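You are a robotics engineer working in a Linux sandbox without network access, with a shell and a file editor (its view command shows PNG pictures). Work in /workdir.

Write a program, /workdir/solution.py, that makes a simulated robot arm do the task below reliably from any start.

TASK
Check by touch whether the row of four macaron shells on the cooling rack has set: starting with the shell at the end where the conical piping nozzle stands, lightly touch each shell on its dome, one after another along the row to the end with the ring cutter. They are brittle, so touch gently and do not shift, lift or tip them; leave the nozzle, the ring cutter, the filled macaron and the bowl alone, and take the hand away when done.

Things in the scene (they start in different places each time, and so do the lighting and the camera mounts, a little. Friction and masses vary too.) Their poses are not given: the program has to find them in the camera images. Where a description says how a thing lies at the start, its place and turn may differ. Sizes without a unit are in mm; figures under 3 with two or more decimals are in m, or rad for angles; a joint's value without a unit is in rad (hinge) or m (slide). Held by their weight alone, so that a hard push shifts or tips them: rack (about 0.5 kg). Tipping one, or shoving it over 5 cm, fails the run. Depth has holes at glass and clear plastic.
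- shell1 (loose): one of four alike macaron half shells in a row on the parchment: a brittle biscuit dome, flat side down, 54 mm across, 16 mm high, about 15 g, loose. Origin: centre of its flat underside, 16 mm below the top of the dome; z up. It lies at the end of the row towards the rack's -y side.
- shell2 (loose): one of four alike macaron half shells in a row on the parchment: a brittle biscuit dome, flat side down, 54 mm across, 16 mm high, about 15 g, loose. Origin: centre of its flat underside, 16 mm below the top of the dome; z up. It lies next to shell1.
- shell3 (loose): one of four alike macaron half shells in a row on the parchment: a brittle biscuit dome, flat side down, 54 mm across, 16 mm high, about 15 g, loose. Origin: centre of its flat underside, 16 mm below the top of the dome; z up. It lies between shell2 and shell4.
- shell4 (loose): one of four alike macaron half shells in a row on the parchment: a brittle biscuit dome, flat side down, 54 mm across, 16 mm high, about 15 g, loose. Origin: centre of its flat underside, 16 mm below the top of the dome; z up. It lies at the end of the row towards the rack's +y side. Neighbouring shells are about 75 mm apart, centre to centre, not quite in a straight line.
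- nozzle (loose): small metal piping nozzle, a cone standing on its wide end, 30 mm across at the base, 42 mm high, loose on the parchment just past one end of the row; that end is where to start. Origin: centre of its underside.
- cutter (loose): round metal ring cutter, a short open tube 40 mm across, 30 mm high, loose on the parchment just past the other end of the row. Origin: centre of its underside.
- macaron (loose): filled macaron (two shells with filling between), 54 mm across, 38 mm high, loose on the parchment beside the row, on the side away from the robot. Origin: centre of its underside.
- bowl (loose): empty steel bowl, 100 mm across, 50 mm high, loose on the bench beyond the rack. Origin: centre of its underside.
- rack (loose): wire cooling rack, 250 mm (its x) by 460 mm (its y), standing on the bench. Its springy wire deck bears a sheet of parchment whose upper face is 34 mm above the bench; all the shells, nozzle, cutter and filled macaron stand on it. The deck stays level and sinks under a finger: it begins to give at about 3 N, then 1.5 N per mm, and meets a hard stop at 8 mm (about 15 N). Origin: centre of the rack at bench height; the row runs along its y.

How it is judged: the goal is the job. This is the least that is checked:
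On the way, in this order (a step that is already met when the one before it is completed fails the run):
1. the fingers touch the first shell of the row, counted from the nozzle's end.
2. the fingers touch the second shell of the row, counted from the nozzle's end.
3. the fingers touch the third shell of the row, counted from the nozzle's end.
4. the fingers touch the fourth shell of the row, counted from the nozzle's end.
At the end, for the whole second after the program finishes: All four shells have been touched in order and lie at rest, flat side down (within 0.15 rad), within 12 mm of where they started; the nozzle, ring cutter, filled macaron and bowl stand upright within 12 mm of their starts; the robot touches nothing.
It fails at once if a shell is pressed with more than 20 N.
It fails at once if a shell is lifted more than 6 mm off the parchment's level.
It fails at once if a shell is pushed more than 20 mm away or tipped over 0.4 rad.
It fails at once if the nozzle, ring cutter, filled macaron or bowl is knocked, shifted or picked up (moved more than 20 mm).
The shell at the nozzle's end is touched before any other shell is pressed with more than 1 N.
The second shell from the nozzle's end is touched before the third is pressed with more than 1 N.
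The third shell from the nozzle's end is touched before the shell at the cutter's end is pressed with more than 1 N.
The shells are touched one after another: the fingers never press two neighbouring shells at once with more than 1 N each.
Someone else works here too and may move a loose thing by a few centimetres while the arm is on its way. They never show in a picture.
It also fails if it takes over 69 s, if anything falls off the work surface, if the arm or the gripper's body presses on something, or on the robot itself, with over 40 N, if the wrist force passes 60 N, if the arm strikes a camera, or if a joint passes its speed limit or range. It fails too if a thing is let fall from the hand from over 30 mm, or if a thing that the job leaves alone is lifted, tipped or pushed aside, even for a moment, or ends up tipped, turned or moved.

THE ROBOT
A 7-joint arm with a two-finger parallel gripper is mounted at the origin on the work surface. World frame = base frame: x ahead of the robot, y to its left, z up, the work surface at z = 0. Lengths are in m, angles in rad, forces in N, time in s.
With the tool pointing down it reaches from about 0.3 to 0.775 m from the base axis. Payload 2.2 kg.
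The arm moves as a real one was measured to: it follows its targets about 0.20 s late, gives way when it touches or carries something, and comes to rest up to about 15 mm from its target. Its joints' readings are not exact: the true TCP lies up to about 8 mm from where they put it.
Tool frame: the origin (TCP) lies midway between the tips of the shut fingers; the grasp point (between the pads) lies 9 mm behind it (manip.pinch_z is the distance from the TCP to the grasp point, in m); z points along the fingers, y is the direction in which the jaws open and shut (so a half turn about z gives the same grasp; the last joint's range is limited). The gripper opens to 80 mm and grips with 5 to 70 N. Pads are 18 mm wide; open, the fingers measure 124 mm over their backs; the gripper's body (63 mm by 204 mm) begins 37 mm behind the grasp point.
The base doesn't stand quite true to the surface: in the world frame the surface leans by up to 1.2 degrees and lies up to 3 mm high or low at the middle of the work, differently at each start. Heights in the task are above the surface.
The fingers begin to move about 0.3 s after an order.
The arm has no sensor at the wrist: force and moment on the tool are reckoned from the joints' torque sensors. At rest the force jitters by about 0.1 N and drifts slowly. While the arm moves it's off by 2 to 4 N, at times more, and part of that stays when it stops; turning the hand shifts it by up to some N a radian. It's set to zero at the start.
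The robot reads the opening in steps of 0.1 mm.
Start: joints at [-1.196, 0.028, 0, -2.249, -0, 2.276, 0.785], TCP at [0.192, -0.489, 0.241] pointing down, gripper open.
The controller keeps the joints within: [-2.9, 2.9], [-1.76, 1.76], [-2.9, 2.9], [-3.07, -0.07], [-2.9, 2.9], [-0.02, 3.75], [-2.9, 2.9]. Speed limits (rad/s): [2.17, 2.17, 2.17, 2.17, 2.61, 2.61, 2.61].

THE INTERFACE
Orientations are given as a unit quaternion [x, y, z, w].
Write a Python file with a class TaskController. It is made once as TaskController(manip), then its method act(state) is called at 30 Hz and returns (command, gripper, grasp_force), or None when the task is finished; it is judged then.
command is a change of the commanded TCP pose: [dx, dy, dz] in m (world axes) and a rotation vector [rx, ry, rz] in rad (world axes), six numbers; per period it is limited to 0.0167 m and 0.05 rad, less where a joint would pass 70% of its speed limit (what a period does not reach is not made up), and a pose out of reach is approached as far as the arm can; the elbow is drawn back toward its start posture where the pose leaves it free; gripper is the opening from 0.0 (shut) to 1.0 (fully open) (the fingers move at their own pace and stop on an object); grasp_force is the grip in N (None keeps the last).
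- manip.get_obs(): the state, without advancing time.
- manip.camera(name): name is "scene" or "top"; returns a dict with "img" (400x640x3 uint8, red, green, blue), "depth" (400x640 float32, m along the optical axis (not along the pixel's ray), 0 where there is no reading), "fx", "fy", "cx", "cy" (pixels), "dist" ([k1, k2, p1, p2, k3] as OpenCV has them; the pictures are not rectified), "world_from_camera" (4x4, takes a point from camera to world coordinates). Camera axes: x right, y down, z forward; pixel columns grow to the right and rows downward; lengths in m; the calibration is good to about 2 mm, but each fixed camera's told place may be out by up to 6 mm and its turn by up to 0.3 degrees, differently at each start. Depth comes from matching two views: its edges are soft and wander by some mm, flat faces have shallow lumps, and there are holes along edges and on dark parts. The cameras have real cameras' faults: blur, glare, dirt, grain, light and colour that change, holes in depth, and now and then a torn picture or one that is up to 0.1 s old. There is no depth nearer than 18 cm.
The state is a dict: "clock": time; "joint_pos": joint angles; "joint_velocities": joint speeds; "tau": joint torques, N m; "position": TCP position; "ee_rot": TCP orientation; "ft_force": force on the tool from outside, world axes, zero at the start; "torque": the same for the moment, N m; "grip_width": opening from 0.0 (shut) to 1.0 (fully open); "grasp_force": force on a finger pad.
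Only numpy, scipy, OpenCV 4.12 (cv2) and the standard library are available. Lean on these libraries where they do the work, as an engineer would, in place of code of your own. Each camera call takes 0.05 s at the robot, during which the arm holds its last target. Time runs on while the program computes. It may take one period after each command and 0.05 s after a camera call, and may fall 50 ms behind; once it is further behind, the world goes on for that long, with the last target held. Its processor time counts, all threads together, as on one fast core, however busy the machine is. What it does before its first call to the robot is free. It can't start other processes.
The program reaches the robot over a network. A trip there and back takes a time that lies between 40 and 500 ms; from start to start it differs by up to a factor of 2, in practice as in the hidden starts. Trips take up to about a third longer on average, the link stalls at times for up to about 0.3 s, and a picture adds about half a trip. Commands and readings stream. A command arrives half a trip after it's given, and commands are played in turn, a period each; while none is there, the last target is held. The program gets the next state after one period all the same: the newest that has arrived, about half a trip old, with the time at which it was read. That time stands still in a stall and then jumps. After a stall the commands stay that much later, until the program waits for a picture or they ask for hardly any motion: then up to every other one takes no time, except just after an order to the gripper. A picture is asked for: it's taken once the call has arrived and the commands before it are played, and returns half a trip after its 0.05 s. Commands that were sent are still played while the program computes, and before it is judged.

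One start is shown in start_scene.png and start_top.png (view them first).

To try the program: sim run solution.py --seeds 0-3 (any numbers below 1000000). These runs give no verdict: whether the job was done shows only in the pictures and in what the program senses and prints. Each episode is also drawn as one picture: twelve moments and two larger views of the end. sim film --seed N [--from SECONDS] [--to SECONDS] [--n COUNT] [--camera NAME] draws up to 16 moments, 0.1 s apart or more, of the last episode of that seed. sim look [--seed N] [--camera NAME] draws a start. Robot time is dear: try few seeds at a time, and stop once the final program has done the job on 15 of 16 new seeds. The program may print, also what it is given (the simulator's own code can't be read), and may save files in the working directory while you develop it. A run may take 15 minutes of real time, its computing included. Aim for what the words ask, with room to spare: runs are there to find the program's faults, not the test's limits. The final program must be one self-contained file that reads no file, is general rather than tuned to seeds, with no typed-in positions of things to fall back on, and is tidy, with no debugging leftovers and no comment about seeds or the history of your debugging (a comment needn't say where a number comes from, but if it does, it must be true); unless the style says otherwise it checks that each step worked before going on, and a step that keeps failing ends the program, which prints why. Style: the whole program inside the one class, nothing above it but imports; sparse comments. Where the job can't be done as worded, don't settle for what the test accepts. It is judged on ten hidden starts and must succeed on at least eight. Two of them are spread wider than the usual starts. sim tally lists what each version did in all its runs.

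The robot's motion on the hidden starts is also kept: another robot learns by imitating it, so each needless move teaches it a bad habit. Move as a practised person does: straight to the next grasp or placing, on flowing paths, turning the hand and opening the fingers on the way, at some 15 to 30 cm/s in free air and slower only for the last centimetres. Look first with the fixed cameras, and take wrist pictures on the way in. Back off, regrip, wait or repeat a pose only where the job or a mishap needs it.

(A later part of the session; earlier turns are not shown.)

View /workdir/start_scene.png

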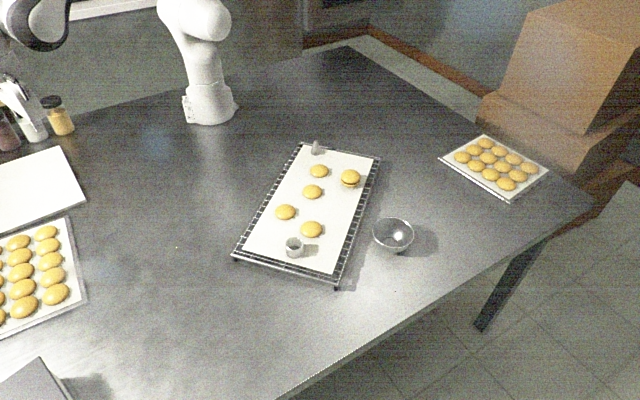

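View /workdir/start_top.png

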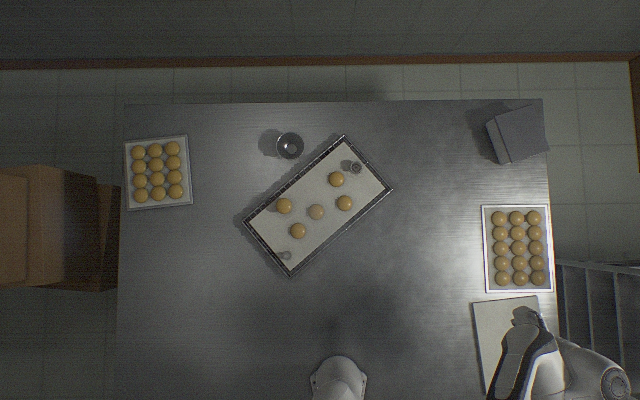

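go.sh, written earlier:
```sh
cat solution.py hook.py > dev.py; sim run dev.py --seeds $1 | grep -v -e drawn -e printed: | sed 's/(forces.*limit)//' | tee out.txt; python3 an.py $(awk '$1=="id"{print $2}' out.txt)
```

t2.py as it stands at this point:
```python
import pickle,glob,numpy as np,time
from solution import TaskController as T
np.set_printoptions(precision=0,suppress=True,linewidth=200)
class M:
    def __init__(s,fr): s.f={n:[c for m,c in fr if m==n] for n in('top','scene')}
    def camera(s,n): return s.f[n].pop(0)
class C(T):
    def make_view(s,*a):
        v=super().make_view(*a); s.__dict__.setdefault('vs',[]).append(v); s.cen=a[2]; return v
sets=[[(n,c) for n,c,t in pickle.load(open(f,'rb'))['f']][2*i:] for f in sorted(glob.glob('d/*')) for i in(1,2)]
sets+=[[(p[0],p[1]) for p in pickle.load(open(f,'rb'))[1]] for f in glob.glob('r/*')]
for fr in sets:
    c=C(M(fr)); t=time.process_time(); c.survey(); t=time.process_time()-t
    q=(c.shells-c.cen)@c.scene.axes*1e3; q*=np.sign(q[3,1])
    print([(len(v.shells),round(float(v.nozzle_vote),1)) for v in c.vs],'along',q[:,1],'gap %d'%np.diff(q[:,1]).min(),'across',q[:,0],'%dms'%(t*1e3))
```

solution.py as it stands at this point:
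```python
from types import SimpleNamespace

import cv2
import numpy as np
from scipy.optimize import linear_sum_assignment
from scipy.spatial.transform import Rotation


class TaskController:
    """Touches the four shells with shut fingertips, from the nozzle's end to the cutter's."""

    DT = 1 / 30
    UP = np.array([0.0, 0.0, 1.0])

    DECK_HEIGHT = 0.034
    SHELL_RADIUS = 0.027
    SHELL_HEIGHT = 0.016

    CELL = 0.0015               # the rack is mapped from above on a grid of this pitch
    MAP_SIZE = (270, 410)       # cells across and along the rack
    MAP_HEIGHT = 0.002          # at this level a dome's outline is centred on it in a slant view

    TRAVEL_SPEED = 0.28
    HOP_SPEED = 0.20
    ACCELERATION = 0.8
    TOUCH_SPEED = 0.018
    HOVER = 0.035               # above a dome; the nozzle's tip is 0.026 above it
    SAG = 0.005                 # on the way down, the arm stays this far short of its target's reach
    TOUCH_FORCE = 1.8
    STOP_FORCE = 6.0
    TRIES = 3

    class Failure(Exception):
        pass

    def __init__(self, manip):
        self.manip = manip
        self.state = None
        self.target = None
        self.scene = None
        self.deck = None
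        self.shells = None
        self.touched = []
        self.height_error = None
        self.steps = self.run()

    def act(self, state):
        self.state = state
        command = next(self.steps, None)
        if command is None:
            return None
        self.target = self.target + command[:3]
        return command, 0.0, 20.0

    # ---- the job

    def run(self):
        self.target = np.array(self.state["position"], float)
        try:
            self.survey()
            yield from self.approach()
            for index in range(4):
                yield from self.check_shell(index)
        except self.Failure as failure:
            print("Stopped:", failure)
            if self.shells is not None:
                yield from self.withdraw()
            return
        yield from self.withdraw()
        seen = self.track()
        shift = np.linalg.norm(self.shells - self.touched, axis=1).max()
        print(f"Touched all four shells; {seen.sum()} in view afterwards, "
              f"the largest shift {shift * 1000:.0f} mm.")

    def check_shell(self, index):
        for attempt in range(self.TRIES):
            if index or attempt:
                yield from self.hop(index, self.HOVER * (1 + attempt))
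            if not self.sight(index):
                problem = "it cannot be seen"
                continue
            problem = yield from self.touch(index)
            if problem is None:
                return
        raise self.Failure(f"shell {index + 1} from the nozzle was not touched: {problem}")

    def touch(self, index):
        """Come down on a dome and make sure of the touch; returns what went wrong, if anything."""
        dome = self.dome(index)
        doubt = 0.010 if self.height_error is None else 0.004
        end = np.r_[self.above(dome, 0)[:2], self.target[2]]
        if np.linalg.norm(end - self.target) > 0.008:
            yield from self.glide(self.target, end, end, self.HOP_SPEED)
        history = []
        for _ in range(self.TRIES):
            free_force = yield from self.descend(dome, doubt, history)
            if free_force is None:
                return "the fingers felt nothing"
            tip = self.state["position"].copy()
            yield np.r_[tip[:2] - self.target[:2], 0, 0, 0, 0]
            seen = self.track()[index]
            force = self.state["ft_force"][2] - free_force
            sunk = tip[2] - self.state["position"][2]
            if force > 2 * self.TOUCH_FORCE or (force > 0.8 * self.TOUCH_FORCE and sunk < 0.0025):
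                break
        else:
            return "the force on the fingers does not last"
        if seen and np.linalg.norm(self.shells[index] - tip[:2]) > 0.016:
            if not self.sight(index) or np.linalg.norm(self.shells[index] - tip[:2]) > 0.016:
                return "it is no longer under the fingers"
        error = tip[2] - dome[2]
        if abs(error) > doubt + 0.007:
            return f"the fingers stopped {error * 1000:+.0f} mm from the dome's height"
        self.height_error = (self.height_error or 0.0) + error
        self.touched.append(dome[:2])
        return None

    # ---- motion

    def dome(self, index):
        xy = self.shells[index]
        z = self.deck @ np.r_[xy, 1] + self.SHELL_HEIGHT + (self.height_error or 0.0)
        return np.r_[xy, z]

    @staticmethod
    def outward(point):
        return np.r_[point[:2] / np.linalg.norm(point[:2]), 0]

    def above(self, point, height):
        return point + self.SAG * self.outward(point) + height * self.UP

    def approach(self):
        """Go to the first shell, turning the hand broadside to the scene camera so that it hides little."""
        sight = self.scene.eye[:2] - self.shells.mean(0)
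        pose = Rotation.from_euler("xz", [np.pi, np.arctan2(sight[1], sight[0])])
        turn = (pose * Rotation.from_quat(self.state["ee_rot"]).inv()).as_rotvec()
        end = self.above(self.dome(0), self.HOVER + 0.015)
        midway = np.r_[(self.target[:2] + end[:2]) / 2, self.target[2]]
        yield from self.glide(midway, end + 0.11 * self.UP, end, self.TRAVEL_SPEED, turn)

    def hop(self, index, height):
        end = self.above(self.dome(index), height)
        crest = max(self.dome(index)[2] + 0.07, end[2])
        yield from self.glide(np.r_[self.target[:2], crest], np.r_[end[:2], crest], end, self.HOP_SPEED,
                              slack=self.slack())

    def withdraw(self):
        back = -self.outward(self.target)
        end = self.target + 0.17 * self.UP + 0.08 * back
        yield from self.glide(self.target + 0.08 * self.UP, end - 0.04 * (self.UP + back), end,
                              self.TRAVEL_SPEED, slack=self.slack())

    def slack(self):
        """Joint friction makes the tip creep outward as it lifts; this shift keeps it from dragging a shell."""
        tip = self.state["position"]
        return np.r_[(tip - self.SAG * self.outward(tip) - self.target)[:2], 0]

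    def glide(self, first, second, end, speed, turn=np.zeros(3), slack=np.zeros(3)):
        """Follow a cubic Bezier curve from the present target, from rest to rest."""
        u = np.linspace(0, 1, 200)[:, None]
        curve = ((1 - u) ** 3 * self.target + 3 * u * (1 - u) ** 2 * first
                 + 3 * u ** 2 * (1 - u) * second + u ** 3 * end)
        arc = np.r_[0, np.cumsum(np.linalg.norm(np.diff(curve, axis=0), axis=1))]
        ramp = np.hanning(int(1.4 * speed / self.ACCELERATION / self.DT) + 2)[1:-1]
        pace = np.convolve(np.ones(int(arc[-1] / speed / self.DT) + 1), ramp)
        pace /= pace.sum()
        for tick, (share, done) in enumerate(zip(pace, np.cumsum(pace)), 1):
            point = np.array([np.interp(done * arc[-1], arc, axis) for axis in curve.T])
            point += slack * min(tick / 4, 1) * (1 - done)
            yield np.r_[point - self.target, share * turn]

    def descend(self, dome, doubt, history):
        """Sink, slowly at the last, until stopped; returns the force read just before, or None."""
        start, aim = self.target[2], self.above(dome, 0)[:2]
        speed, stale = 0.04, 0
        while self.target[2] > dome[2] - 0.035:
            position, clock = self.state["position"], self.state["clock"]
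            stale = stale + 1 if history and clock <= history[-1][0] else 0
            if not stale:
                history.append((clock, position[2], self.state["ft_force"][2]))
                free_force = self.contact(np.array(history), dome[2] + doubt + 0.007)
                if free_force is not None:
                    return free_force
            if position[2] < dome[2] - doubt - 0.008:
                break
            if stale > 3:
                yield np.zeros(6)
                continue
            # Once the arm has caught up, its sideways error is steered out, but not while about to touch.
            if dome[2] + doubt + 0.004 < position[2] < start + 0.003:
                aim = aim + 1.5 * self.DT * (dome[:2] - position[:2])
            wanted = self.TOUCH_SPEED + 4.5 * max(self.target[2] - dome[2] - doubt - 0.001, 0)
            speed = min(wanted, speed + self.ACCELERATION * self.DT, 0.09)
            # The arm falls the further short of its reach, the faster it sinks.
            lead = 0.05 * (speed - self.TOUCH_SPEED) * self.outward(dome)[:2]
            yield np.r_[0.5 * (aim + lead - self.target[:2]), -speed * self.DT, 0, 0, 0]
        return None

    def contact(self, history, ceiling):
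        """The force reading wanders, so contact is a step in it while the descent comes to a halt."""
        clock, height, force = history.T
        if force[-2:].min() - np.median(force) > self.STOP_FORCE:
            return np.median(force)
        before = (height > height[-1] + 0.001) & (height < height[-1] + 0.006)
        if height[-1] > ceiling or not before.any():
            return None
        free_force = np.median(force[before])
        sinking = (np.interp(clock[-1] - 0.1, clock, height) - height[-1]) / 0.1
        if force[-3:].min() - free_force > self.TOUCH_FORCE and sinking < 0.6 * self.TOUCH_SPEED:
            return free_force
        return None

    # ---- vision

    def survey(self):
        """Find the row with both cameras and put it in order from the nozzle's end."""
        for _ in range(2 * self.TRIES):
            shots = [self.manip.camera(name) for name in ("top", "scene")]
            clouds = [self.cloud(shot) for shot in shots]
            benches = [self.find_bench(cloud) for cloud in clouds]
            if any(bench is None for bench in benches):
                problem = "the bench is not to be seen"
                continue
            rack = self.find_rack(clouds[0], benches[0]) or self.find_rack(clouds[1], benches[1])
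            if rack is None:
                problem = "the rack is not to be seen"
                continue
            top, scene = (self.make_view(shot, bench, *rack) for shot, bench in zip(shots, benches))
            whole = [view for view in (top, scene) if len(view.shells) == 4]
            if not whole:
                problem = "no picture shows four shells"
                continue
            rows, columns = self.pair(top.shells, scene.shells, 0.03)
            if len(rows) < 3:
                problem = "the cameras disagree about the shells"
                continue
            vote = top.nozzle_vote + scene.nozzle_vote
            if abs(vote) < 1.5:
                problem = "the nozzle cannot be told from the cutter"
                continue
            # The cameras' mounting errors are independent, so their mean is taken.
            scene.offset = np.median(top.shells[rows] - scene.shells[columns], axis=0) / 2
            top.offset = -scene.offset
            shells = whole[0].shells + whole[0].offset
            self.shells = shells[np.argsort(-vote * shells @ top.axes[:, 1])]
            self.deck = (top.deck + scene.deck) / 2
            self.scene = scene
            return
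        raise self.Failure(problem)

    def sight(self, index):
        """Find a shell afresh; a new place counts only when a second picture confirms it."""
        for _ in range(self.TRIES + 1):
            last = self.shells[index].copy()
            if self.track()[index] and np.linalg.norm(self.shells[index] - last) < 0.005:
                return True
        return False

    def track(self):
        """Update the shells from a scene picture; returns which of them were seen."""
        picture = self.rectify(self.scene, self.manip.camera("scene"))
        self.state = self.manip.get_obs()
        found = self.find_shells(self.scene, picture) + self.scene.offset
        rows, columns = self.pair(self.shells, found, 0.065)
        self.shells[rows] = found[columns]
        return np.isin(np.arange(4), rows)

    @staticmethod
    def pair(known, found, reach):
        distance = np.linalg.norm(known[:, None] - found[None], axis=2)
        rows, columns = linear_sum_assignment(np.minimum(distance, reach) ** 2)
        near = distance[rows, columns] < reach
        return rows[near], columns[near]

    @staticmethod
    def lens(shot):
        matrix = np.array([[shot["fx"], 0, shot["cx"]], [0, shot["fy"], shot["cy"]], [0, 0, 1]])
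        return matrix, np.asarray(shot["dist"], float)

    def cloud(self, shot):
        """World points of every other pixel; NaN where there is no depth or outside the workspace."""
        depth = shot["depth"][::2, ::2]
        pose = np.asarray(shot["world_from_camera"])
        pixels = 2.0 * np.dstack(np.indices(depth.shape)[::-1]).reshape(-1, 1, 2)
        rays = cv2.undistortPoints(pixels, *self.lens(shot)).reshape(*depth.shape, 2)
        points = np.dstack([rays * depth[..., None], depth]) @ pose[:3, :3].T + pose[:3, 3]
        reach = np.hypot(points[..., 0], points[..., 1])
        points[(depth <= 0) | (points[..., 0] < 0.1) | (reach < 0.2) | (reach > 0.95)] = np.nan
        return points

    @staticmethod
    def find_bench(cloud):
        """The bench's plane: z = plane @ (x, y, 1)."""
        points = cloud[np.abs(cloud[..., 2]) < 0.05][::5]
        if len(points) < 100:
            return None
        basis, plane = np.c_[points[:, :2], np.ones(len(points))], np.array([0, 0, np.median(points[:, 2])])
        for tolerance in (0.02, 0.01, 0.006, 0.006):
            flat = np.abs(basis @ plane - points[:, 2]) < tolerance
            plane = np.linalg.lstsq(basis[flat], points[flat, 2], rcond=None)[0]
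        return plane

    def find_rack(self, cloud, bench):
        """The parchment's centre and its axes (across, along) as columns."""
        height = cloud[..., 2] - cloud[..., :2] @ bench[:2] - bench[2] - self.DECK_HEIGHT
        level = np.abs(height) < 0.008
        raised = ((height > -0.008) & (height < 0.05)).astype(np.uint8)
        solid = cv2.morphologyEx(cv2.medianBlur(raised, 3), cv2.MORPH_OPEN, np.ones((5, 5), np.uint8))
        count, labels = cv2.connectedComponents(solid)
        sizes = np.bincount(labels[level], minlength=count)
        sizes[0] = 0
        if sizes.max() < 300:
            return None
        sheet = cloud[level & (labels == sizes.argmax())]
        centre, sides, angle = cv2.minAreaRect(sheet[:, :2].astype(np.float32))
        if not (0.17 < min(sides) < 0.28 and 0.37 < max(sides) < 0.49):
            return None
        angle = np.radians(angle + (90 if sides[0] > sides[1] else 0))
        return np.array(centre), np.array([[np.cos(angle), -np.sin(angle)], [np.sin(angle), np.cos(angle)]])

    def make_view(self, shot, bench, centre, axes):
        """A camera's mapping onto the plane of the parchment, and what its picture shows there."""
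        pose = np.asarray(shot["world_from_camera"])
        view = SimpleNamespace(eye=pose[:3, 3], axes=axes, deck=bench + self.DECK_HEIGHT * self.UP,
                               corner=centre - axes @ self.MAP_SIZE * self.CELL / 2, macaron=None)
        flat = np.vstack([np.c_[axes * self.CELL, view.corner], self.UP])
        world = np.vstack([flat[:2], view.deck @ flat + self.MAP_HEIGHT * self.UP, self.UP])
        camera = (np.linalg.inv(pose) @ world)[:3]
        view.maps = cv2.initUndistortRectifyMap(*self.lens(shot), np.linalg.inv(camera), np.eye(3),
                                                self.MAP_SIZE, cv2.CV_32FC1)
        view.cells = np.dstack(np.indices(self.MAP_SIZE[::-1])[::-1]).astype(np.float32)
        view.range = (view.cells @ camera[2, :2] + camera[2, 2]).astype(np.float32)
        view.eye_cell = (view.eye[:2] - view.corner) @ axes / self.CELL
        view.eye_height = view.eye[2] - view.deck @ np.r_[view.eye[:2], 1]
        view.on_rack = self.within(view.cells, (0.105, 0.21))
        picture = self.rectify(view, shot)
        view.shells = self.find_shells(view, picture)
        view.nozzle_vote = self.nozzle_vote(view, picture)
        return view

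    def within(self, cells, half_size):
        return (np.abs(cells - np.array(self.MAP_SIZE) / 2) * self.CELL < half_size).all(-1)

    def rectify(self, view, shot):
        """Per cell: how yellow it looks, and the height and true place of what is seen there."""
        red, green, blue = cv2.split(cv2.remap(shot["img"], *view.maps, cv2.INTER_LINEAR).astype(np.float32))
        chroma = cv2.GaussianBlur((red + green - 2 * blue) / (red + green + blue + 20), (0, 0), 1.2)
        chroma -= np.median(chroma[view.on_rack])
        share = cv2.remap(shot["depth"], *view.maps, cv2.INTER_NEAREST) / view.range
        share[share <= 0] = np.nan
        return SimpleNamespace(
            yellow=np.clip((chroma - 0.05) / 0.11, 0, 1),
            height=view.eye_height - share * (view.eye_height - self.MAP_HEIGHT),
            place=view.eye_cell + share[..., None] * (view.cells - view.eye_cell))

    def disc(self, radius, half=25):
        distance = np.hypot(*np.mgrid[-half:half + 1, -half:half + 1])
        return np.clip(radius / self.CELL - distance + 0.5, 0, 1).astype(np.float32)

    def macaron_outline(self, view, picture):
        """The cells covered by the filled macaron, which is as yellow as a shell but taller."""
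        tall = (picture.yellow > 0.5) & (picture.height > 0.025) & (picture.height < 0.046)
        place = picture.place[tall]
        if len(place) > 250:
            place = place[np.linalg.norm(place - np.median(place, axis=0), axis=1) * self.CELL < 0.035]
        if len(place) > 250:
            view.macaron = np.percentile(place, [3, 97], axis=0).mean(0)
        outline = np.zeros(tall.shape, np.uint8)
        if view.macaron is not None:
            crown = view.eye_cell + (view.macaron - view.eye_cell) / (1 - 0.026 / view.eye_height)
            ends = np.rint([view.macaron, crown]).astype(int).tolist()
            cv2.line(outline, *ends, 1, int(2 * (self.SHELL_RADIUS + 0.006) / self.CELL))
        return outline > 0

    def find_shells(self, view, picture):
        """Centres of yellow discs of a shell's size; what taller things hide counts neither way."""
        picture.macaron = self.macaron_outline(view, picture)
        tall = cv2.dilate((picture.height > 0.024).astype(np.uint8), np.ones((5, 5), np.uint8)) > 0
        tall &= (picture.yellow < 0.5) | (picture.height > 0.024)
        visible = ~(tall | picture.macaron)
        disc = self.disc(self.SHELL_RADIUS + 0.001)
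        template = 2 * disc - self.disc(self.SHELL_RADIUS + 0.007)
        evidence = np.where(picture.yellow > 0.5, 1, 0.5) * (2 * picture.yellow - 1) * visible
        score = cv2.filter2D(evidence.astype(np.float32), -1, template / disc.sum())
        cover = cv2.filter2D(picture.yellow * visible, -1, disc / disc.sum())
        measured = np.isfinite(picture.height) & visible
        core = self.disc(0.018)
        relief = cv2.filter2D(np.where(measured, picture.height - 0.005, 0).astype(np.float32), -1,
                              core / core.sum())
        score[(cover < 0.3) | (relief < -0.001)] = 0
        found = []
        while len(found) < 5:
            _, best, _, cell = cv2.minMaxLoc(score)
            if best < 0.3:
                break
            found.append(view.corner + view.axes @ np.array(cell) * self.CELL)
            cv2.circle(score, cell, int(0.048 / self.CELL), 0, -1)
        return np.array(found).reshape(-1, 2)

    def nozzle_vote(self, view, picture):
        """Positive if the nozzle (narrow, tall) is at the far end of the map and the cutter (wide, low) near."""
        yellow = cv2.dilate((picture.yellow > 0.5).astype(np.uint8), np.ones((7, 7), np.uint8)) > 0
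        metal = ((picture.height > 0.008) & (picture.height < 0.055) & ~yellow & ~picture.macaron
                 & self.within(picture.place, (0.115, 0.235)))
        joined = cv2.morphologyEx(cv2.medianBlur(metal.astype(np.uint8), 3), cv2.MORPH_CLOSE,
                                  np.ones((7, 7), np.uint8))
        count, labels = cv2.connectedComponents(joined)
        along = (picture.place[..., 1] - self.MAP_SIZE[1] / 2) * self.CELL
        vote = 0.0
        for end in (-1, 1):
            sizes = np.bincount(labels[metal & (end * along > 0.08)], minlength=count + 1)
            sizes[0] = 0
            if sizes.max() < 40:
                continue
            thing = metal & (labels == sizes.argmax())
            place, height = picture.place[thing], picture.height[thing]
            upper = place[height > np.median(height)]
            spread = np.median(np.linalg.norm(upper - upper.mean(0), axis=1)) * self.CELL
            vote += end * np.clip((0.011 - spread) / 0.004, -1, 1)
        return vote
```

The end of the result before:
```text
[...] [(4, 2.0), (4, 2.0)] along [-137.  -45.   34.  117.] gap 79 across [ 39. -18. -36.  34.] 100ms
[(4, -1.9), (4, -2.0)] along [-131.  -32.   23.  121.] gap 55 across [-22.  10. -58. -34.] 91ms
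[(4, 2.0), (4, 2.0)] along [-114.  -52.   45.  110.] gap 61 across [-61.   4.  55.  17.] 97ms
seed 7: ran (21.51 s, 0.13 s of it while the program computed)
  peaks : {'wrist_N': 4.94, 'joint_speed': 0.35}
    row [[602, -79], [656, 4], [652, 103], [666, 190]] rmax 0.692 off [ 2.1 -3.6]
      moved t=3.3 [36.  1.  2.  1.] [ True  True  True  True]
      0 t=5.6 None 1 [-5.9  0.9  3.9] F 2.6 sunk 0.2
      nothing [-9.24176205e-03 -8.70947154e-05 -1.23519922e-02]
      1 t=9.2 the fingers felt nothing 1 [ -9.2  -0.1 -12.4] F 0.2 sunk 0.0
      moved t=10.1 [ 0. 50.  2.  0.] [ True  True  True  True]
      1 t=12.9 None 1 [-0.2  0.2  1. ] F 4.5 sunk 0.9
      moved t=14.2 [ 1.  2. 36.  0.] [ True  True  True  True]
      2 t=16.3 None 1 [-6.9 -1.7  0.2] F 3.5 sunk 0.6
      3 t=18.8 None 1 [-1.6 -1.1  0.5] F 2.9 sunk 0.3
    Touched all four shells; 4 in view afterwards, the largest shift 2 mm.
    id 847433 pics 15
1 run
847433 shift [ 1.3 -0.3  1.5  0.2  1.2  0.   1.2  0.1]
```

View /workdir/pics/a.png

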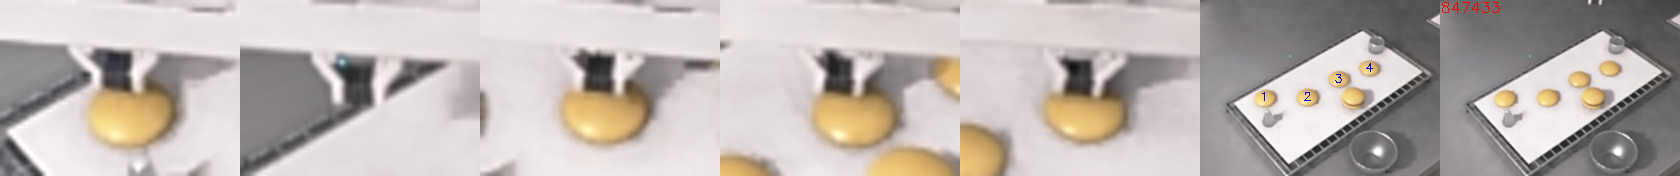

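```bash
cd /workdir; sed 's/^            vote += end.*/            print("   eye %.1f end %d n %d spread %.1f all %.1f h90 %.0f"%(view.eye[2],end,len(place),spread*1e3,1.5*np.median(np.linalg.norm(place-place.mean(0),axis=1)),np.percentile(height,90)*1e3))\n&/' solution.py > sdbg.py; sed 's/from solution/from sdbg/' t2.py > t3.py; python3 t3.py > o.txt; grep -B4 -e '0\.1)' -e '0\.5)' o.txt; for e in 1.2 0.8; do grep "eye $e" o.txt | awk '{printf "%s/%s/%s/%s\n",$8,$10,$12,$6}' | sort -n | tr '\n' ' '; echo; done
```

```text
   eye 1.2 end -1 n 159 spread 9.1 all 11.0 h90 16
   eye 1.2 end 1 n 295 spread 6.7 all 9.8 h90 34
   eye 0.7 end -1 n 849 spread 17.8 all 18.8 h90 25
   eye 0.7 end 1 n 364 spread 6.5 all 8.1 h90 33
[(4, 0.5), (4, 2.0)] along [-114.  -39.   36.  118.] gap 74 across [-33. -62. -14. -17.] 100ms
--
   eye 1.2 end -1 n 86 spread 7.5 all 10.0 h90 15
   eye 1.2 end 1 n 274 spread 6.2 all 9.1 h90 34
   eye 0.8 end -1 n 818 spread 17.4 all 18.0 h90 24
   eye 0.8 end 1 n 554 spread 6.3 all 10.0 h90 32
[(4, 0.1), (4, 2.0)] along [-113.  -83.   29.  119.] gap 30 across [ 63. -39.   6.  65.] 102ms
5.8/8.3/37/222 5.9/7.9/37/211 5.9/8.4/36/225 5.9/8.6/36/224 6.2/8.6/36/235 6.2/9.1/34/274 6.3/8.6/35/231 6.3/8.8/35/240 6.5/9.1/37/253 6.5/9.3/37/259 6.7/9.8/34/295 6.8/9.2/34/256 6.8/9.5/32/280 6.8/9.5/32/284 6.8/9.6/34/302 6.8/9.8/34/292 6.9/9.7/33/284 7.0/9.8/33/277 7.0/9.9/34/305 7.0/9.9/35/337 7.2/10.2/37/318 7.4/10.4/36/355 7.5/10.0/15/86 7.6/10.9/36/352 7.7/10.1/35/335 9.1/11.0/16/159 14.9/18.0/18/408 15.9/17.9/19/287 16.1/16.9/17/321 16.3/16.9/17/377 16.6/17.6/19/327 16.9/18.7/17/350 17.1/17.4/19/385 17.1/17.6/19/445 17.2/18.2/20/400 17.3/17.0/16/250 17.5/18.5/16/271 17.9/17.8/18/454 18.0/18.8/16/361 18.1/18.7/15/263 18.3/18.3/16/329 19.0/19.2/17/361 19.4/19.6/15/359 19.4/19.7/16/304 19.6/19.3/15/321 19.6/20.4/18/359 19.7/19.8/17/488 20.1/19.9/18/445 
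5.5/8.3/36/371 6.0/7.8/36/344 6.0/9.0/35/398 6.3/10.0/32/554 6.4/8.5/33/377 6.6/10.2/36/459 6.6/9.3/34/419 6.8/9.6/35/474 7.2/10.8/32/488 7.3/10.8/31/494 7.5/10.4/35/481 7.5/11.2/33/479 7.6/10.5/28/490 7.7/10.3/32/448 8.1/10.6/31/532 8.6/12.1/31/502 16.1/16.4/24/879 16.1/17.1/24/951 16.8/17.5/23/945 16.9/18.2/22/934 17.0/17.9/22/932 17.4/18.0/24/818 17.8/18.5/24/638 17.9/18.3/23/875 18.1/19.3/23/1035 18.2/19.3/23/928 18.3/19.1/23/865 18.4/18.5/24/675 18.5/18.7/23/628 18.5/19.0/22/847 18.6/19.2/23/862 19.0/19.2/24/1079
```

```bash
cd /workdir; python3 - <<'E'
s=open('solution.py').read()
def rep(a,b):
    global s
    assert s.count(a)==1,a
    s=s.replace(a,b)
rep('''            vote += end * np.clip((0.011 - spread) / 0.004, -1, 1)
''','''            narrow = (0.012 - spread) / 0.004
            tall = (np.percentile(height, 90) - 0.027) / 0.004
            vote += end * np.clip([narrow, tall], -1, 1).mean()
''')
rep('''        speed, stale = 0.04, 0
''','''        speed, stale, last = 0.04, 0, None
''')
rep("        start, aim = self.target[2], self.above(dome, 0)[:2]\n","        aim = self.above(dome, 0)[:2]\n")
rep('''            if dome[2] + doubt + 0.004 < position[2] < start + 0.003:
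                aim = aim + 1.5 * self.DT * (dome[:2] - position[:2])
''','''            caught_up = not stale and last is not None and np.linalg.norm(position[:2] - last) < 0.02 * self.DT
            if caught_up and position[2] > dome[2] + doubt + 0.004:
                aim = aim + 1.5 * self.DT * (dome[:2] - position[:2])
            last = position[:2].copy()
''')
open('solution.py','w').write(s)
E
python3 t2.py | cut -c1-24 | tr '\n' ' '; sh go.sh 9-14
```

View /workdir/pics/a.png

```text
[(4, -2.0), (4, -1.9)] a [(4, -2.0), (4, -1.9)] a [(4, -2.0), (4, -2.0)] a [(4, -2.0), (4, -2.0)] a [(4, -2.0), (4, -1.5)] a [(4, -2.0), (4, -1.9)] a [(4, -2.0), (4, -2.0)] a [(4, -2.0), (4, -1.9)] a [(4, 2.0), (4, 1.9)] alo [(4, 1.1), (4, 1.8)] alo [(4, 2.0), (4, 2.0)] alo [(4, 2.0), (4, 1.9)] alo [(4, -2.0), (4, -2.0)] a [(4, -1.9), (4, -2.0)] a [(4, -2.0), (4, -1.9)] a [(4, 2.0), (4, 1.9)] alo [(4, -2.0), (4, -1.9)] a [(4, -2.0), (4, -2.0)] a [(4, 1.0), (4, 1.9)] alo [(4, -2.0), (4, -2.0)] a [(4, -2.0), (4, -2.0)] a [(4, 2.0), (4, 1.8)] alo [(4, -2.0), (4, -2.0)] a [(4, 2.0), (4, 1.9)] alo seed 9: ran (17.03 s, 0.09 s of it while the program computed)
  peaks : {'wrist_N': 4.78, 'joint_speed': 0.38}
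    row [[650, 203], [559, 74], [659, 26], [574, -37]] rmax 0.681 off [6.  0.1]
      0 t=5.8 None 1 [-1.4 -0.8  5. ] F 3.2 sunk 0.4
      1 t=8.8 None 1 [-0.4  0.6 -0.7] F 3.6 sunk 0.5
      2 t=11.4 None 1 [-1.8 -1.2  1. ] F 3.5 sunk 0.4
      3 t=14.4 None 1 [-0.6 -1.2 -0.7] F 3.4 sunk 0.9
    Touched all four shells; 4 in view afterwards, the largest shift 2 mm.
    id 073551 pics 11
seed 10: ran (18.08 s, 0.1 s of it while the program computed)
  peaks : {'wrist_N': 6.76, 'joint_speed': 0.36}
    row [[653, 49], [568, -78], [510, -154], [623, -242]] rmax 0.669 off [-0.4 -2.3]
      0 t=6.2 None 1 [-0.4 -1.4  5.7] F 5.9 sunk 2.3
      1 t=9.3 None 1 [-0.5  1.4 -0.3] F 3.2 sunk 0.8
      2 t=12.2 None 1 [ 0.8 -0.6 -0.1] F 4.2 sunk 0.9
      3 t=15.3 None 1 [-2.1 -0.1  1.4] F 4.0 sunk 1.4
    Touched all four shells; 4 in view afterwards, the largest shift 2 mm.
    id 935562 pics 11
seed 11: ran (15.87 s, 0.16 s of it while the program computed)
  peaks : {'wrist_N': 6.06, 'joint_speed': 0.36}
    row [[511, -37], [582, 6], [688, 81], [629, 145]] rmax 0.693 off [-0.7  2.7]
      0 t=5.3 None 1 [-0.9 -1.3  3.6] F 5.0 sunk 1.6
      1 t=7.9 None 1 [-1.3 -0.1  1.1] F 2.8 sunk 0.5
      2 t=10.5 None 1 [-2.6 -0.9  1.3] F 3.1 sunk 0.3
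      3 t=13.1 None 1 [ 0.7 -0.9 -0.5] F 2.5 sunk 0.2
    Touched all four shells; 4 in view afterwards, the largest shift 3 mm.
    id 061370 pics 11
seed 12: ran (15.61 s, 0.17 s of it while the program computed)
  peaks : {'wrist_N': 6.01, 'joint_speed': 0.46}
    row [[430, -149], [446, -23], [538, 70], [448, 113]] rmax 0.542 off [-0.3  3.1]
      0 t=4.6 None 1 [-1.  -0.   5.1] F 5.1 sunk 1.5
      1 t=7.5 None 1 [-0.7 -0.3  0.1] F 4.2 sunk 0.7
      2 t=10.2 None 1 [-1.4 -0.7  0.6] F 2.6 sunk 0.3
      3 t=12.9 None 1 [ 1.3 -0.3 -0.4] F 3.5 sunk 0.5
    Touched all four shells; 4 in view afterwards, the largest shift 3 mm.
    id 827297 pics 11
seed 13: ran (16.72 s, 0.09 s of it while the program computed)
  peaks : {'wrist_N': 4.96, 'joint_speed': 0.42}
    row [[576, 241], [539, 157], [588, 89], [507, 12]] rmax 0.624 off [4.7 1.8]
      0 t=5.7 None 1 [-1.4 -1.1  4.2] F 3.5 sunk 0.3
      1 t=8.4 None 1 [-0.5  1.1 -0.5] F 3.6 sunk 0.2
      2 t=11.0 None 1 [-0.8  0.8  0.2] F 3.1 sunk 0.6
      3 t=14.1 None 1 [ 0.7 -0.8 -0.7] F 4.8 sunk 1.1
    Touched all four shells; 4 in view afterwards, the largest shift 2 mm.
    id 373367 pics 11
seed 14: ran (15.03 s, 0.09 s of it while the program computed)
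  peaks : {'wrist_N': 5.31, 'joint_speed': 0.38}
    row [[509, -265], [564, -198], [526, -103], [587, -25]] rmax 0.597 off [ 3.  -0.3]
      0 t=4.2 None 1 [-1.3 -0.5  3.4] F 4.2 sunk 0.2
      1 t=6.8 None 1 [-1.3 -0.1  0.2] F 2.7 sunk 0.4
      2 t=9.6 None 1 [ 0.8 -1.  -0.7] F 4.3 sunk 0.4
      3 t=12.4 None 1 [-0.3 -1.4  0.2] F 4.4 sunk 1.3
    Touched all four shells; 4 in view afterwards, the largest shift 3 mm.
    id 364974 pics 11
6 run
073551 shift [1.1 0.4 1.7 0.1 1.3 0.2 1.3 0. ]
935562 shift [ 2.  -0.7  0.9 -0.6  1.6 -0.7  1.6 -0.9]
061370 shift [ 3.6 -0.2  1.8 -0.1  1.4 -0.1  1.2 -0.2]
827297 shift [ 2.5 -0.7  2.1 -0.2  0.9  0.1  1.6 -0.2]
373367 shift [1.1 0.7 0.6 0.6 1.2 0.1 1.6 0. ]
364974 shift [ 2.1 -0.6  1.5 -0.5  1.9 -0.5  2.3 -0.5]
```

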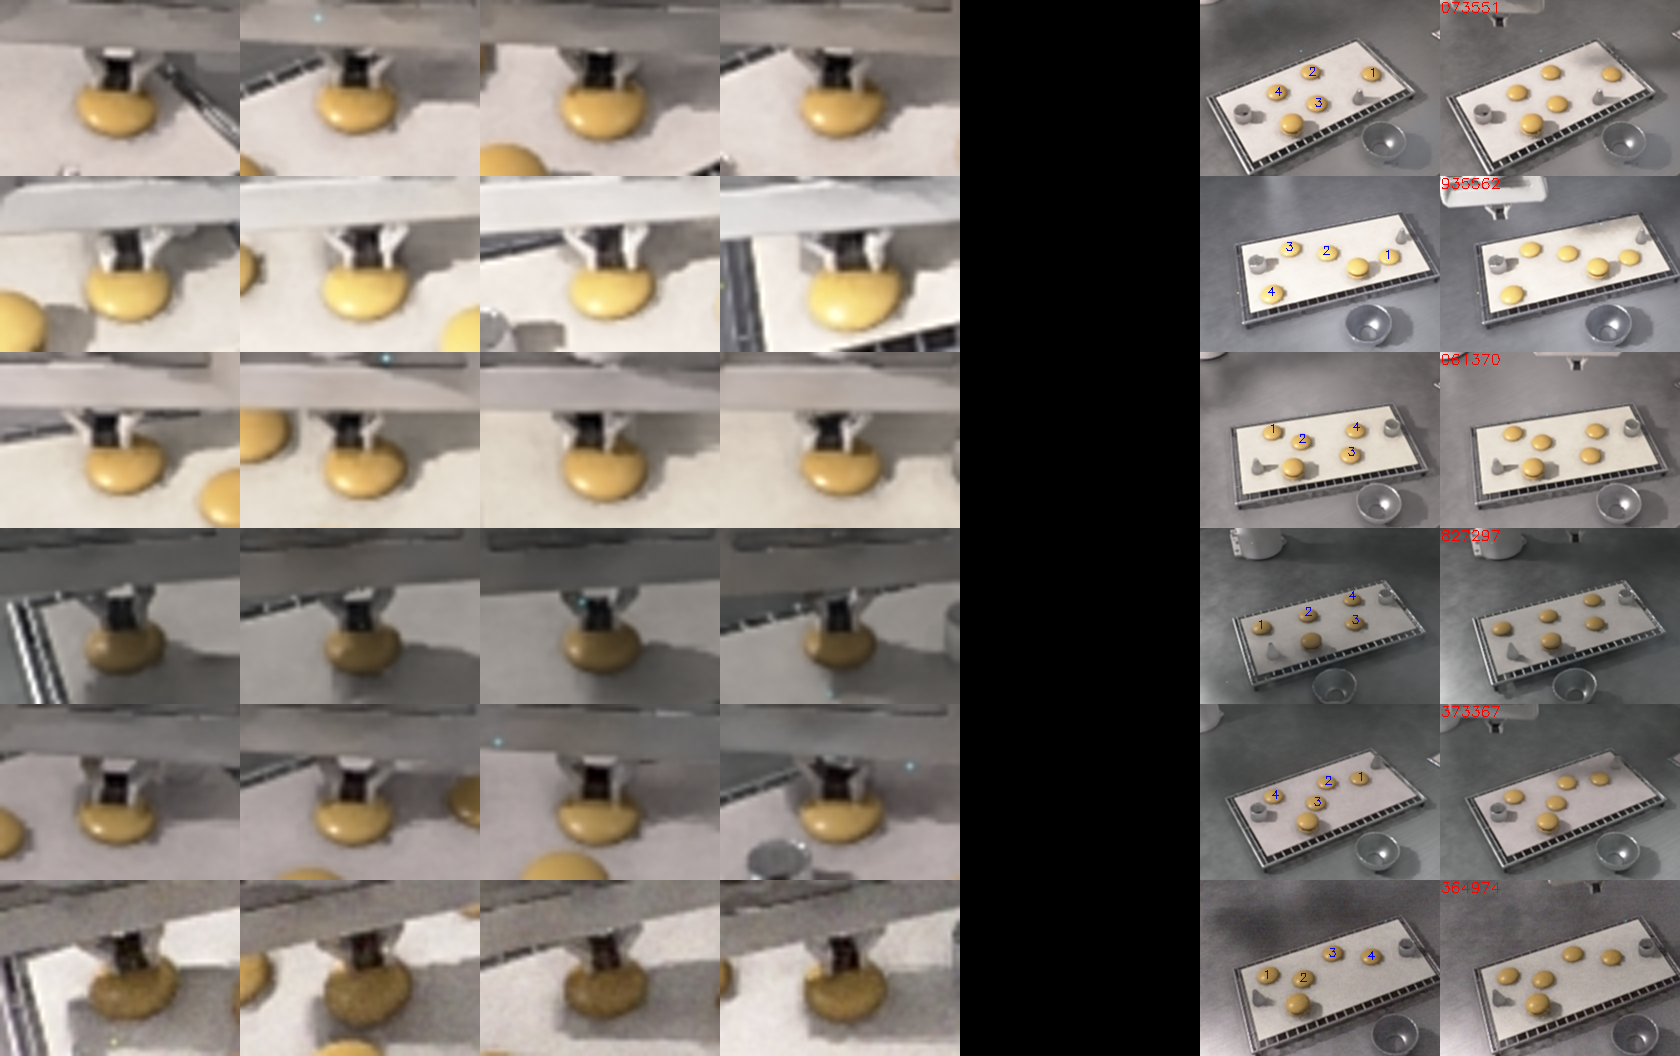

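```bash
cd /workdir; python3 - <<'E'
s=open('solution.py').read()
def rep(a,b):
    global s
    assert s.count(a)==1,a
    s=s.replace(a,b)
rep("doubt = 0.010 if","doubt = 0.012 if")
rep("    TOUCH_SPEED = 0.018\n","    SINK_SPEED = 0.09\n    TOUCH_SPEED = 0.018\n")
rep("self.TRAVEL_SPEED, turn)","self.TRAVEL_SPEED,\n                              end_speed=self.SINK_SPEED, turn=turn)")
rep("""self.HOP_SPEED,
                              slack""","""self.HOP_SPEED,
                              end_speed=self.SINK_SPEED, slack""")
rep("speed, turn=np.zeros(3)","speed, end_speed=0.0, turn=np.zeros(3)")
rep("from the present target, from rest to rest.","from the present target, with smooth changes of speed.")
rep("""        pace /= pace.sum()
""","""        pace = pace[:1 + np.flatnonzero(pace >= pace.max() * end_speed / speed)[-1]]
        pace /= pace.sum()
""")
rep("        speed, stale, last = 0.04, 0, None\n","        stale, last = 0, None\n")
rep("""            wanted = self.TOUCH_SPEED + 4.5 * max(self.target[2] - dome[2] - doubt - 0.001, 0)
            speed = min(wanted, speed + self.ACCELERATION * self.DT, 0.09)
""","""            clear = max(self.target[2] - dome[2] - doubt - 0.001, 0)
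            speed = min(self.TOUCH_SPEED + 4.5 * clear, self.SINK_SPEED)
""")
rep("        dome = self.dome(index)\n        doubt","        dome = self.dome(index)\n        # The dome's height is in doubt until a first touch has measured the error of arm and cameras.\n        doubt")
open('solution.py','w').write(s)
E
sed -i 's/^    sp=.*/    tt=np.maximum.accumulate(L[:,0]); sp=np.linalg.norm(L[:,5:8]-np.array([np.interp(tt-.08,tt,a) for a in L[:,5:8].T]).T,axis=1)\/.08/' an.py; sh go.sh 15-16; cp pics/l$(awk '$1=="id"{print $2;exit}' out.txt).png pics/l.png
```

View /workdir/pics/l.png

```bash
cd /workdir; sed -n 1,235p solution.py
```

```text
seed 15: ran (17.24 s, 0.1 s of it while the program computed)
  peaks : {'wrist_N': 5.61, 'joint_speed': 0.35}
    row [[581, 207], [608, 81], [606, -4], [700, -36]] rmax 0.701 off [ 1.5 -1.5]
      0 t=5.8 None 1 [-1.3 -1.1  2.3] F 3.6 sunk 0.5
      1 t=8.8 None 1 [-1.8  0.6  0.3] F 3.7 sunk 0.6
      2 t=11.8 None 1 [0.5 0.3 0.3] F 5.0 sunk 1.4
      3 t=14.5 None 1 [-1.7 -1.   0.7] F 4.0 sunk 1.2
    Touched all four shells; 4 in view afterwards, the largest shift 3 mm.
    id 524194 pics 11
seed 16: ran (16.09 s, 0.09 s of it while the program computed)
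  peaks : {'wrist_N': 5.33, 'joint_speed': 0.37}
    row [[543, -277], [670, -220], [584, -118], [614, -38]] rmax 0.705 off [-3.5 -4. ]
      0 t=4.4 None 1 [-1.6 -0.6  4.2] F 2.6 sunk 0.4
      1 t=7.3 None 1 [-2.4  0.2  0.9] F 4.1 sunk 1.0
      2 t=10.6 None 1 [-1.5 -0.8 -0.7] F 4.2 sunk 1.6
      3 t=13.4 None 1 [-0.4 -1.3  0.3] F 4.8 sunk 1.6
    Touched all four shells; 4 in view afterwards, the largest shift 3 mm.
    id 679252 pics 11
2 run
524194 shift [ 1.8  0.2  1.6 -0.1  1.7 -0.   2.  -0. ]
679252 shift [ 2.4 -0.2  1.2 -0.2  2.   0.1  2.5 -1.6]
```

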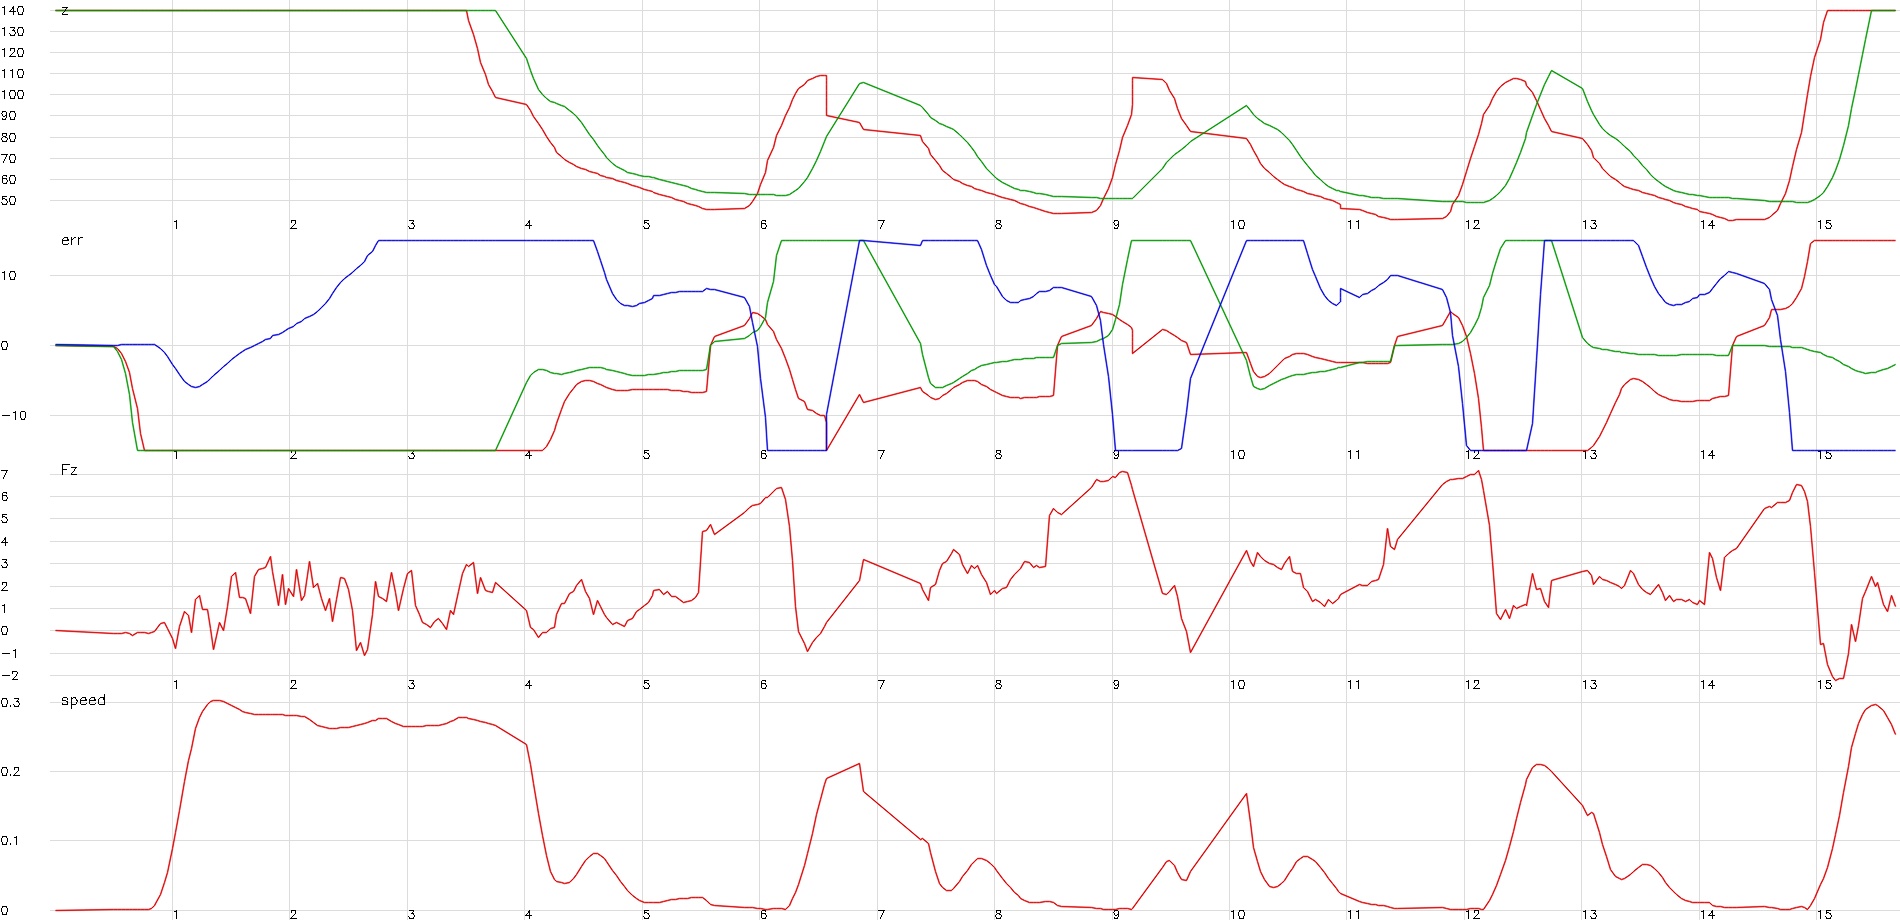

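```text
from types import SimpleNamespace

import cv2
import numpy as np
from scipy.optimize import linear_sum_assignment
from scipy.spatial.transform import Rotation


class TaskController:
    """Touches the four shells with shut fingertips, from the nozzle's end to the cutter's."""

    DT = 1 / 30
    UP = np.array([0.0, 0.0, 1.0])

    DECK_HEIGHT = 0.034
    SHELL_RADIUS = 0.027
    SHELL_HEIGHT = 0.016

    CELL = 0.0015               # the rack is mapped from above on a grid of this pitch
    MAP_SIZE = (270, 410)       # cells across and along the rack
    MAP_HEIGHT = 0.002          # at this level a dome's outline is centred on it in a slant view

    TRAVEL_SPEED = 0.28
    HOP_SPEED = 0.20
    ACCELERATION = 0.8
    SINK_SPEED = 0.09
    TOUCH_SPEED = 0.018
    HOVER = 0.035               # above a dome; the nozzle's tip is 0.026 above it
    SAG = 0.005                 # on the way down, the arm stays this far short of its target's reach
    TOUCH_FORCE = 1.8
    STOP_FORCE = 6.0
    TRIES = 3

    class Failure(Exception):
        pass

    def __init__(self, manip):
        self.manip = manip
        self.state = None
        self.target = None
        self.scene = None
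        self.deck = None
        self.shells = None
        self.touched = []
        self.height_error = None
        self.steps = self.run()

    def act(self, state):
        self.state = state
        command = next(self.steps, None)
        if command is None:
            return None
        self.target = self.target + command[:3]
        return command, 0.0, 20.0

    # ---- the job

    def run(self):
        self.target = np.array(self.state["position"], float)
        try:
            self.survey()
            yield from self.approach()
            for index in range(4):
                yield from self.check_shell(index)
        except self.Failure as failure:
            print("Stopped:", failure)
            if self.shells is not None:
                yield from self.withdraw()
            return
        yield from self.withdraw()
        seen = self.track()
        shift = np.linalg.norm(self.shells - self.touched, axis=1).max()
        print(f"Touched all four shells; {seen.sum()} in view afterwards, "
              f"the largest shift {shift * 1000:.0f} mm.")

    def check_shell(self, index):
        for attempt in range(self.TRIES):
            if index or attempt:
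                yield from self.hop(index, self.HOVER * (1 + attempt))
            if not self.sight(index):
                problem = "it cannot be seen"
                continue
            problem = yield from self.touch(index)
            if problem is None:
                return
        raise self.Failure(f"shell {index + 1} from the nozzle was not touched: {problem}")

    def touch(self, index):
        """Come down on a dome and make sure of the touch; returns what went wrong, if anything."""
        dome = self.dome(index)
        # The dome's height is in doubt until a first touch has measured the error of arm and cameras.
        doubt = 0.012 if self.height_error is None else 0.004
        end = np.r_[self.above(dome, 0)[:2], self.target[2]]
        if np.linalg.norm(end - self.target) > 0.008:
            yield from self.glide(self.target, end, end, self.HOP_SPEED)
        history = []
        for _ in range(self.TRIES):
            free_force = yield from self.descend(dome, doubt, history)
            if free_force is None:
                return "the fingers felt nothing"
            tip = self.state["position"].copy()
            yield np.r_[tip[:2] - self.target[:2], 0, 0, 0, 0]
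            seen = self.track()[index]
            force = self.state["ft_force"][2] - free_force
            sunk = tip[2] - self.state["position"][2]
            if force > 2 * self.TOUCH_FORCE or (force > 0.8 * self.TOUCH_FORCE and sunk < 0.0025):
                break
        else:
            return "the force on the fingers does not last"
        if seen and np.linalg.norm(self.shells[index] - tip[:2]) > 0.016:
            if not self.sight(index) or np.linalg.norm(self.shells[index] - tip[:2]) > 0.016:
                return "it is no longer under the fingers"
        error = tip[2] - dome[2]
        if abs(error) > doubt + 0.007:
            return f"the fingers stopped {error * 1000:+.0f} mm from the dome's height"
        self.height_error = (self.height_error or 0.0) + error
        self.touched.append(dome[:2])
        return None

    # ---- motion

    def dome(self, index):
        xy = self.shells[index]
        z = self.deck @ np.r_[xy, 1] + self.SHELL_HEIGHT + (self.height_error or 0.0)
        return np.r_[xy, z]

    @staticmethod
    def outward(point):
        return np.r_[point[:2] / np.linalg.norm(point[:2]), 0]

    def above(self, point, height):
        return point + self.SAG * self.outward(point) + height * self.UP

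    def approach(self):
        """Go to the first shell, turning the hand broadside to the scene camera so that it hides little."""
        sight = self.scene.eye[:2] - self.shells.mean(0)
        pose = Rotation.from_euler("xz", [np.pi, np.arctan2(sight[1], sight[0])])
        turn = (pose * Rotation.from_quat(self.state["ee_rot"]).inv()).as_rotvec()
        end = self.above(self.dome(0), self.HOVER + 0.015)
        midway = np.r_[(self.target[:2] + end[:2]) / 2, self.target[2]]
        yield from self.glide(midway, end + 0.11 * self.UP, end, self.TRAVEL_SPEED,
                              end_speed=self.SINK_SPEED, turn=turn)

    def hop(self, index, height):
        end = self.above(self.dome(index), height)
        crest = max(self.dome(index)[2] + 0.07, end[2])
        yield from self.glide(np.r_[self.target[:2], crest], np.r_[end[:2], crest], end, self.HOP_SPEED,
                              end_speed=self.SINK_SPEED, slack=self.slack())

    def withdraw(self):
        back = -self.outward(self.target)
        end = self.target + 0.17 * self.UP + 0.08 * back
        yield from self.glide(self.target + 0.08 * self.UP, end - 0.04 * (self.UP + back), end,
                              self.TRAVEL_SPEED, slack=self.slack())

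    def slack(self):
        """Joint friction makes the tip creep outward as it lifts; this shift keeps it from dragging a shell."""
        tip = self.state["position"]
        return np.r_[(tip - self.SAG * self.outward(tip) - self.target)[:2], 0]

    def glide(self, first, second, end, speed, end_speed=0.0, turn=np.zeros(3), slack=np.zeros(3)):
        """Follow a cubic Bezier curve from the present target, with smooth changes of speed."""
        u = np.linspace(0, 1, 200)[:, None]
        curve = ((1 - u) ** 3 * self.target + 3 * u * (1 - u) ** 2 * first
                 + 3 * u ** 2 * (1 - u) * second + u ** 3 * end)
        arc = np.r_[0, np.cumsum(np.linalg.norm(np.diff(curve, axis=0), axis=1))]
        ramp = np.hanning(int(1.4 * speed / self.ACCELERATION / self.DT) + 2)[1:-1]
        pace = np.convolve(np.ones(int(arc[-1] / speed / self.DT) + 1), ramp)
        pace = pace[:1 + np.flatnonzero(pace >= pace.max() * end_speed / speed)[-1]]
        pace /= pace.sum()
        for tick, (share, done) in enumerate(zip(pace, np.cumsum(pace)), 1):
            point = np.array([np.interp(done * arc[-1], arc, axis) for axis in curve.T])
            point += slack * min(tick / 4, 1) * (1 - done)
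            yield np.r_[point - self.target, share * turn]

    def descend(self, dome, doubt, history):
        """Sink, slowly at the last, until stopped; returns the force read just before, or None."""
        aim = self.above(dome, 0)[:2]
        stale, last = 0, None
        while self.target[2] > dome[2] - 0.035:
            position, clock = self.state["position"], self.state["clock"]
            stale = stale + 1 if history and clock <= history[-1][0] else 0
            if not stale:
                history.append((clock, position[2], self.state["ft_force"][2]))
                free_force = self.contact(np.array(history), dome[2] + doubt + 0.007)
                if free_force is not None:
                    return free_force
            if position[2] < dome[2] - doubt - 0.008:
                break
            if stale > 3:
                yield np.zeros(6)
                continue
            # Once the arm has caught up, its sideways error is steered out, but not while about to touch.
            caught_up = not stale and last is not None and np.linalg.norm(position[:2] - last) < 0.02 * self.DT
            if caught_up and position[2] > dome[2] + doubt + 0.004:
                aim = aim + 1.5 * self.DT * (dome[:2] - position[:2])
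            last = position[:2].copy()
            clear = max(self.target[2] - dome[2] - doubt - 0.001, 0)
            speed = min(self.TOUCH_SPEED + 4.5 * clear, self.SINK_SPEED)
            # The arm falls the further short of its reach, the faster it sinks.
            lead = 0.05 * (speed - self.TOUCH_SPEED) * self.outward(dome)[:2]
            yield np.r_[0.5 * (aim + lead - self.target[:2]), -speed * self.DT, 0, 0, 0]
        return None

    def contact(self, history, ceiling):
        """The force reading wanders, so contact is a step in it while the descent comes to a halt."""
        clock, height, force = history.T
        if force[-2:].min() - np.median(force) > self.STOP_FORCE:
            return np.median(force)
        before = (height > height[-1] + 0.001) & (height < height[-1] + 0.006)
        if height[-1] > ceiling or not before.any():
            return None
        free_force = np.median(force[before])
        sinking = (np.interp(clock[-1] - 0.1, clock, height) - height[-1]) / 0.1
        if force[-3:].min() - free_force > self.TOUCH_FORCE and sinking < 0.6 * self.TOUCH_SPEED:
            return free_force
        return None

    # ---- vision

    def survey(self):
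        """Find the row with both cameras and put it in order from the nozzle's end."""
        for _ in range(2 * self.TRIES):
            shots = [self.manip.camera(name) for name in ("top", "scene")]
            clouds = [self.cloud(shot) for shot in shots]
            benches = [self.find_bench(cloud) for cloud in clouds]
            if any(bench is None for bench in benches):
                problem = "the bench is not to be seen"
                continue
            rack = self.find_rack(clouds[0], benches[0]) or self.find_rack(clouds[1], benches[1])
            if rack is None:
                problem = "the rack is not to be seen"
                continue
            top, scene = (self.make_view(shot, bench, *rack) for shot, bench in zip(shots, benches))
            whole = [view for view in (top, scene) if len(view.shells) == 4]
```

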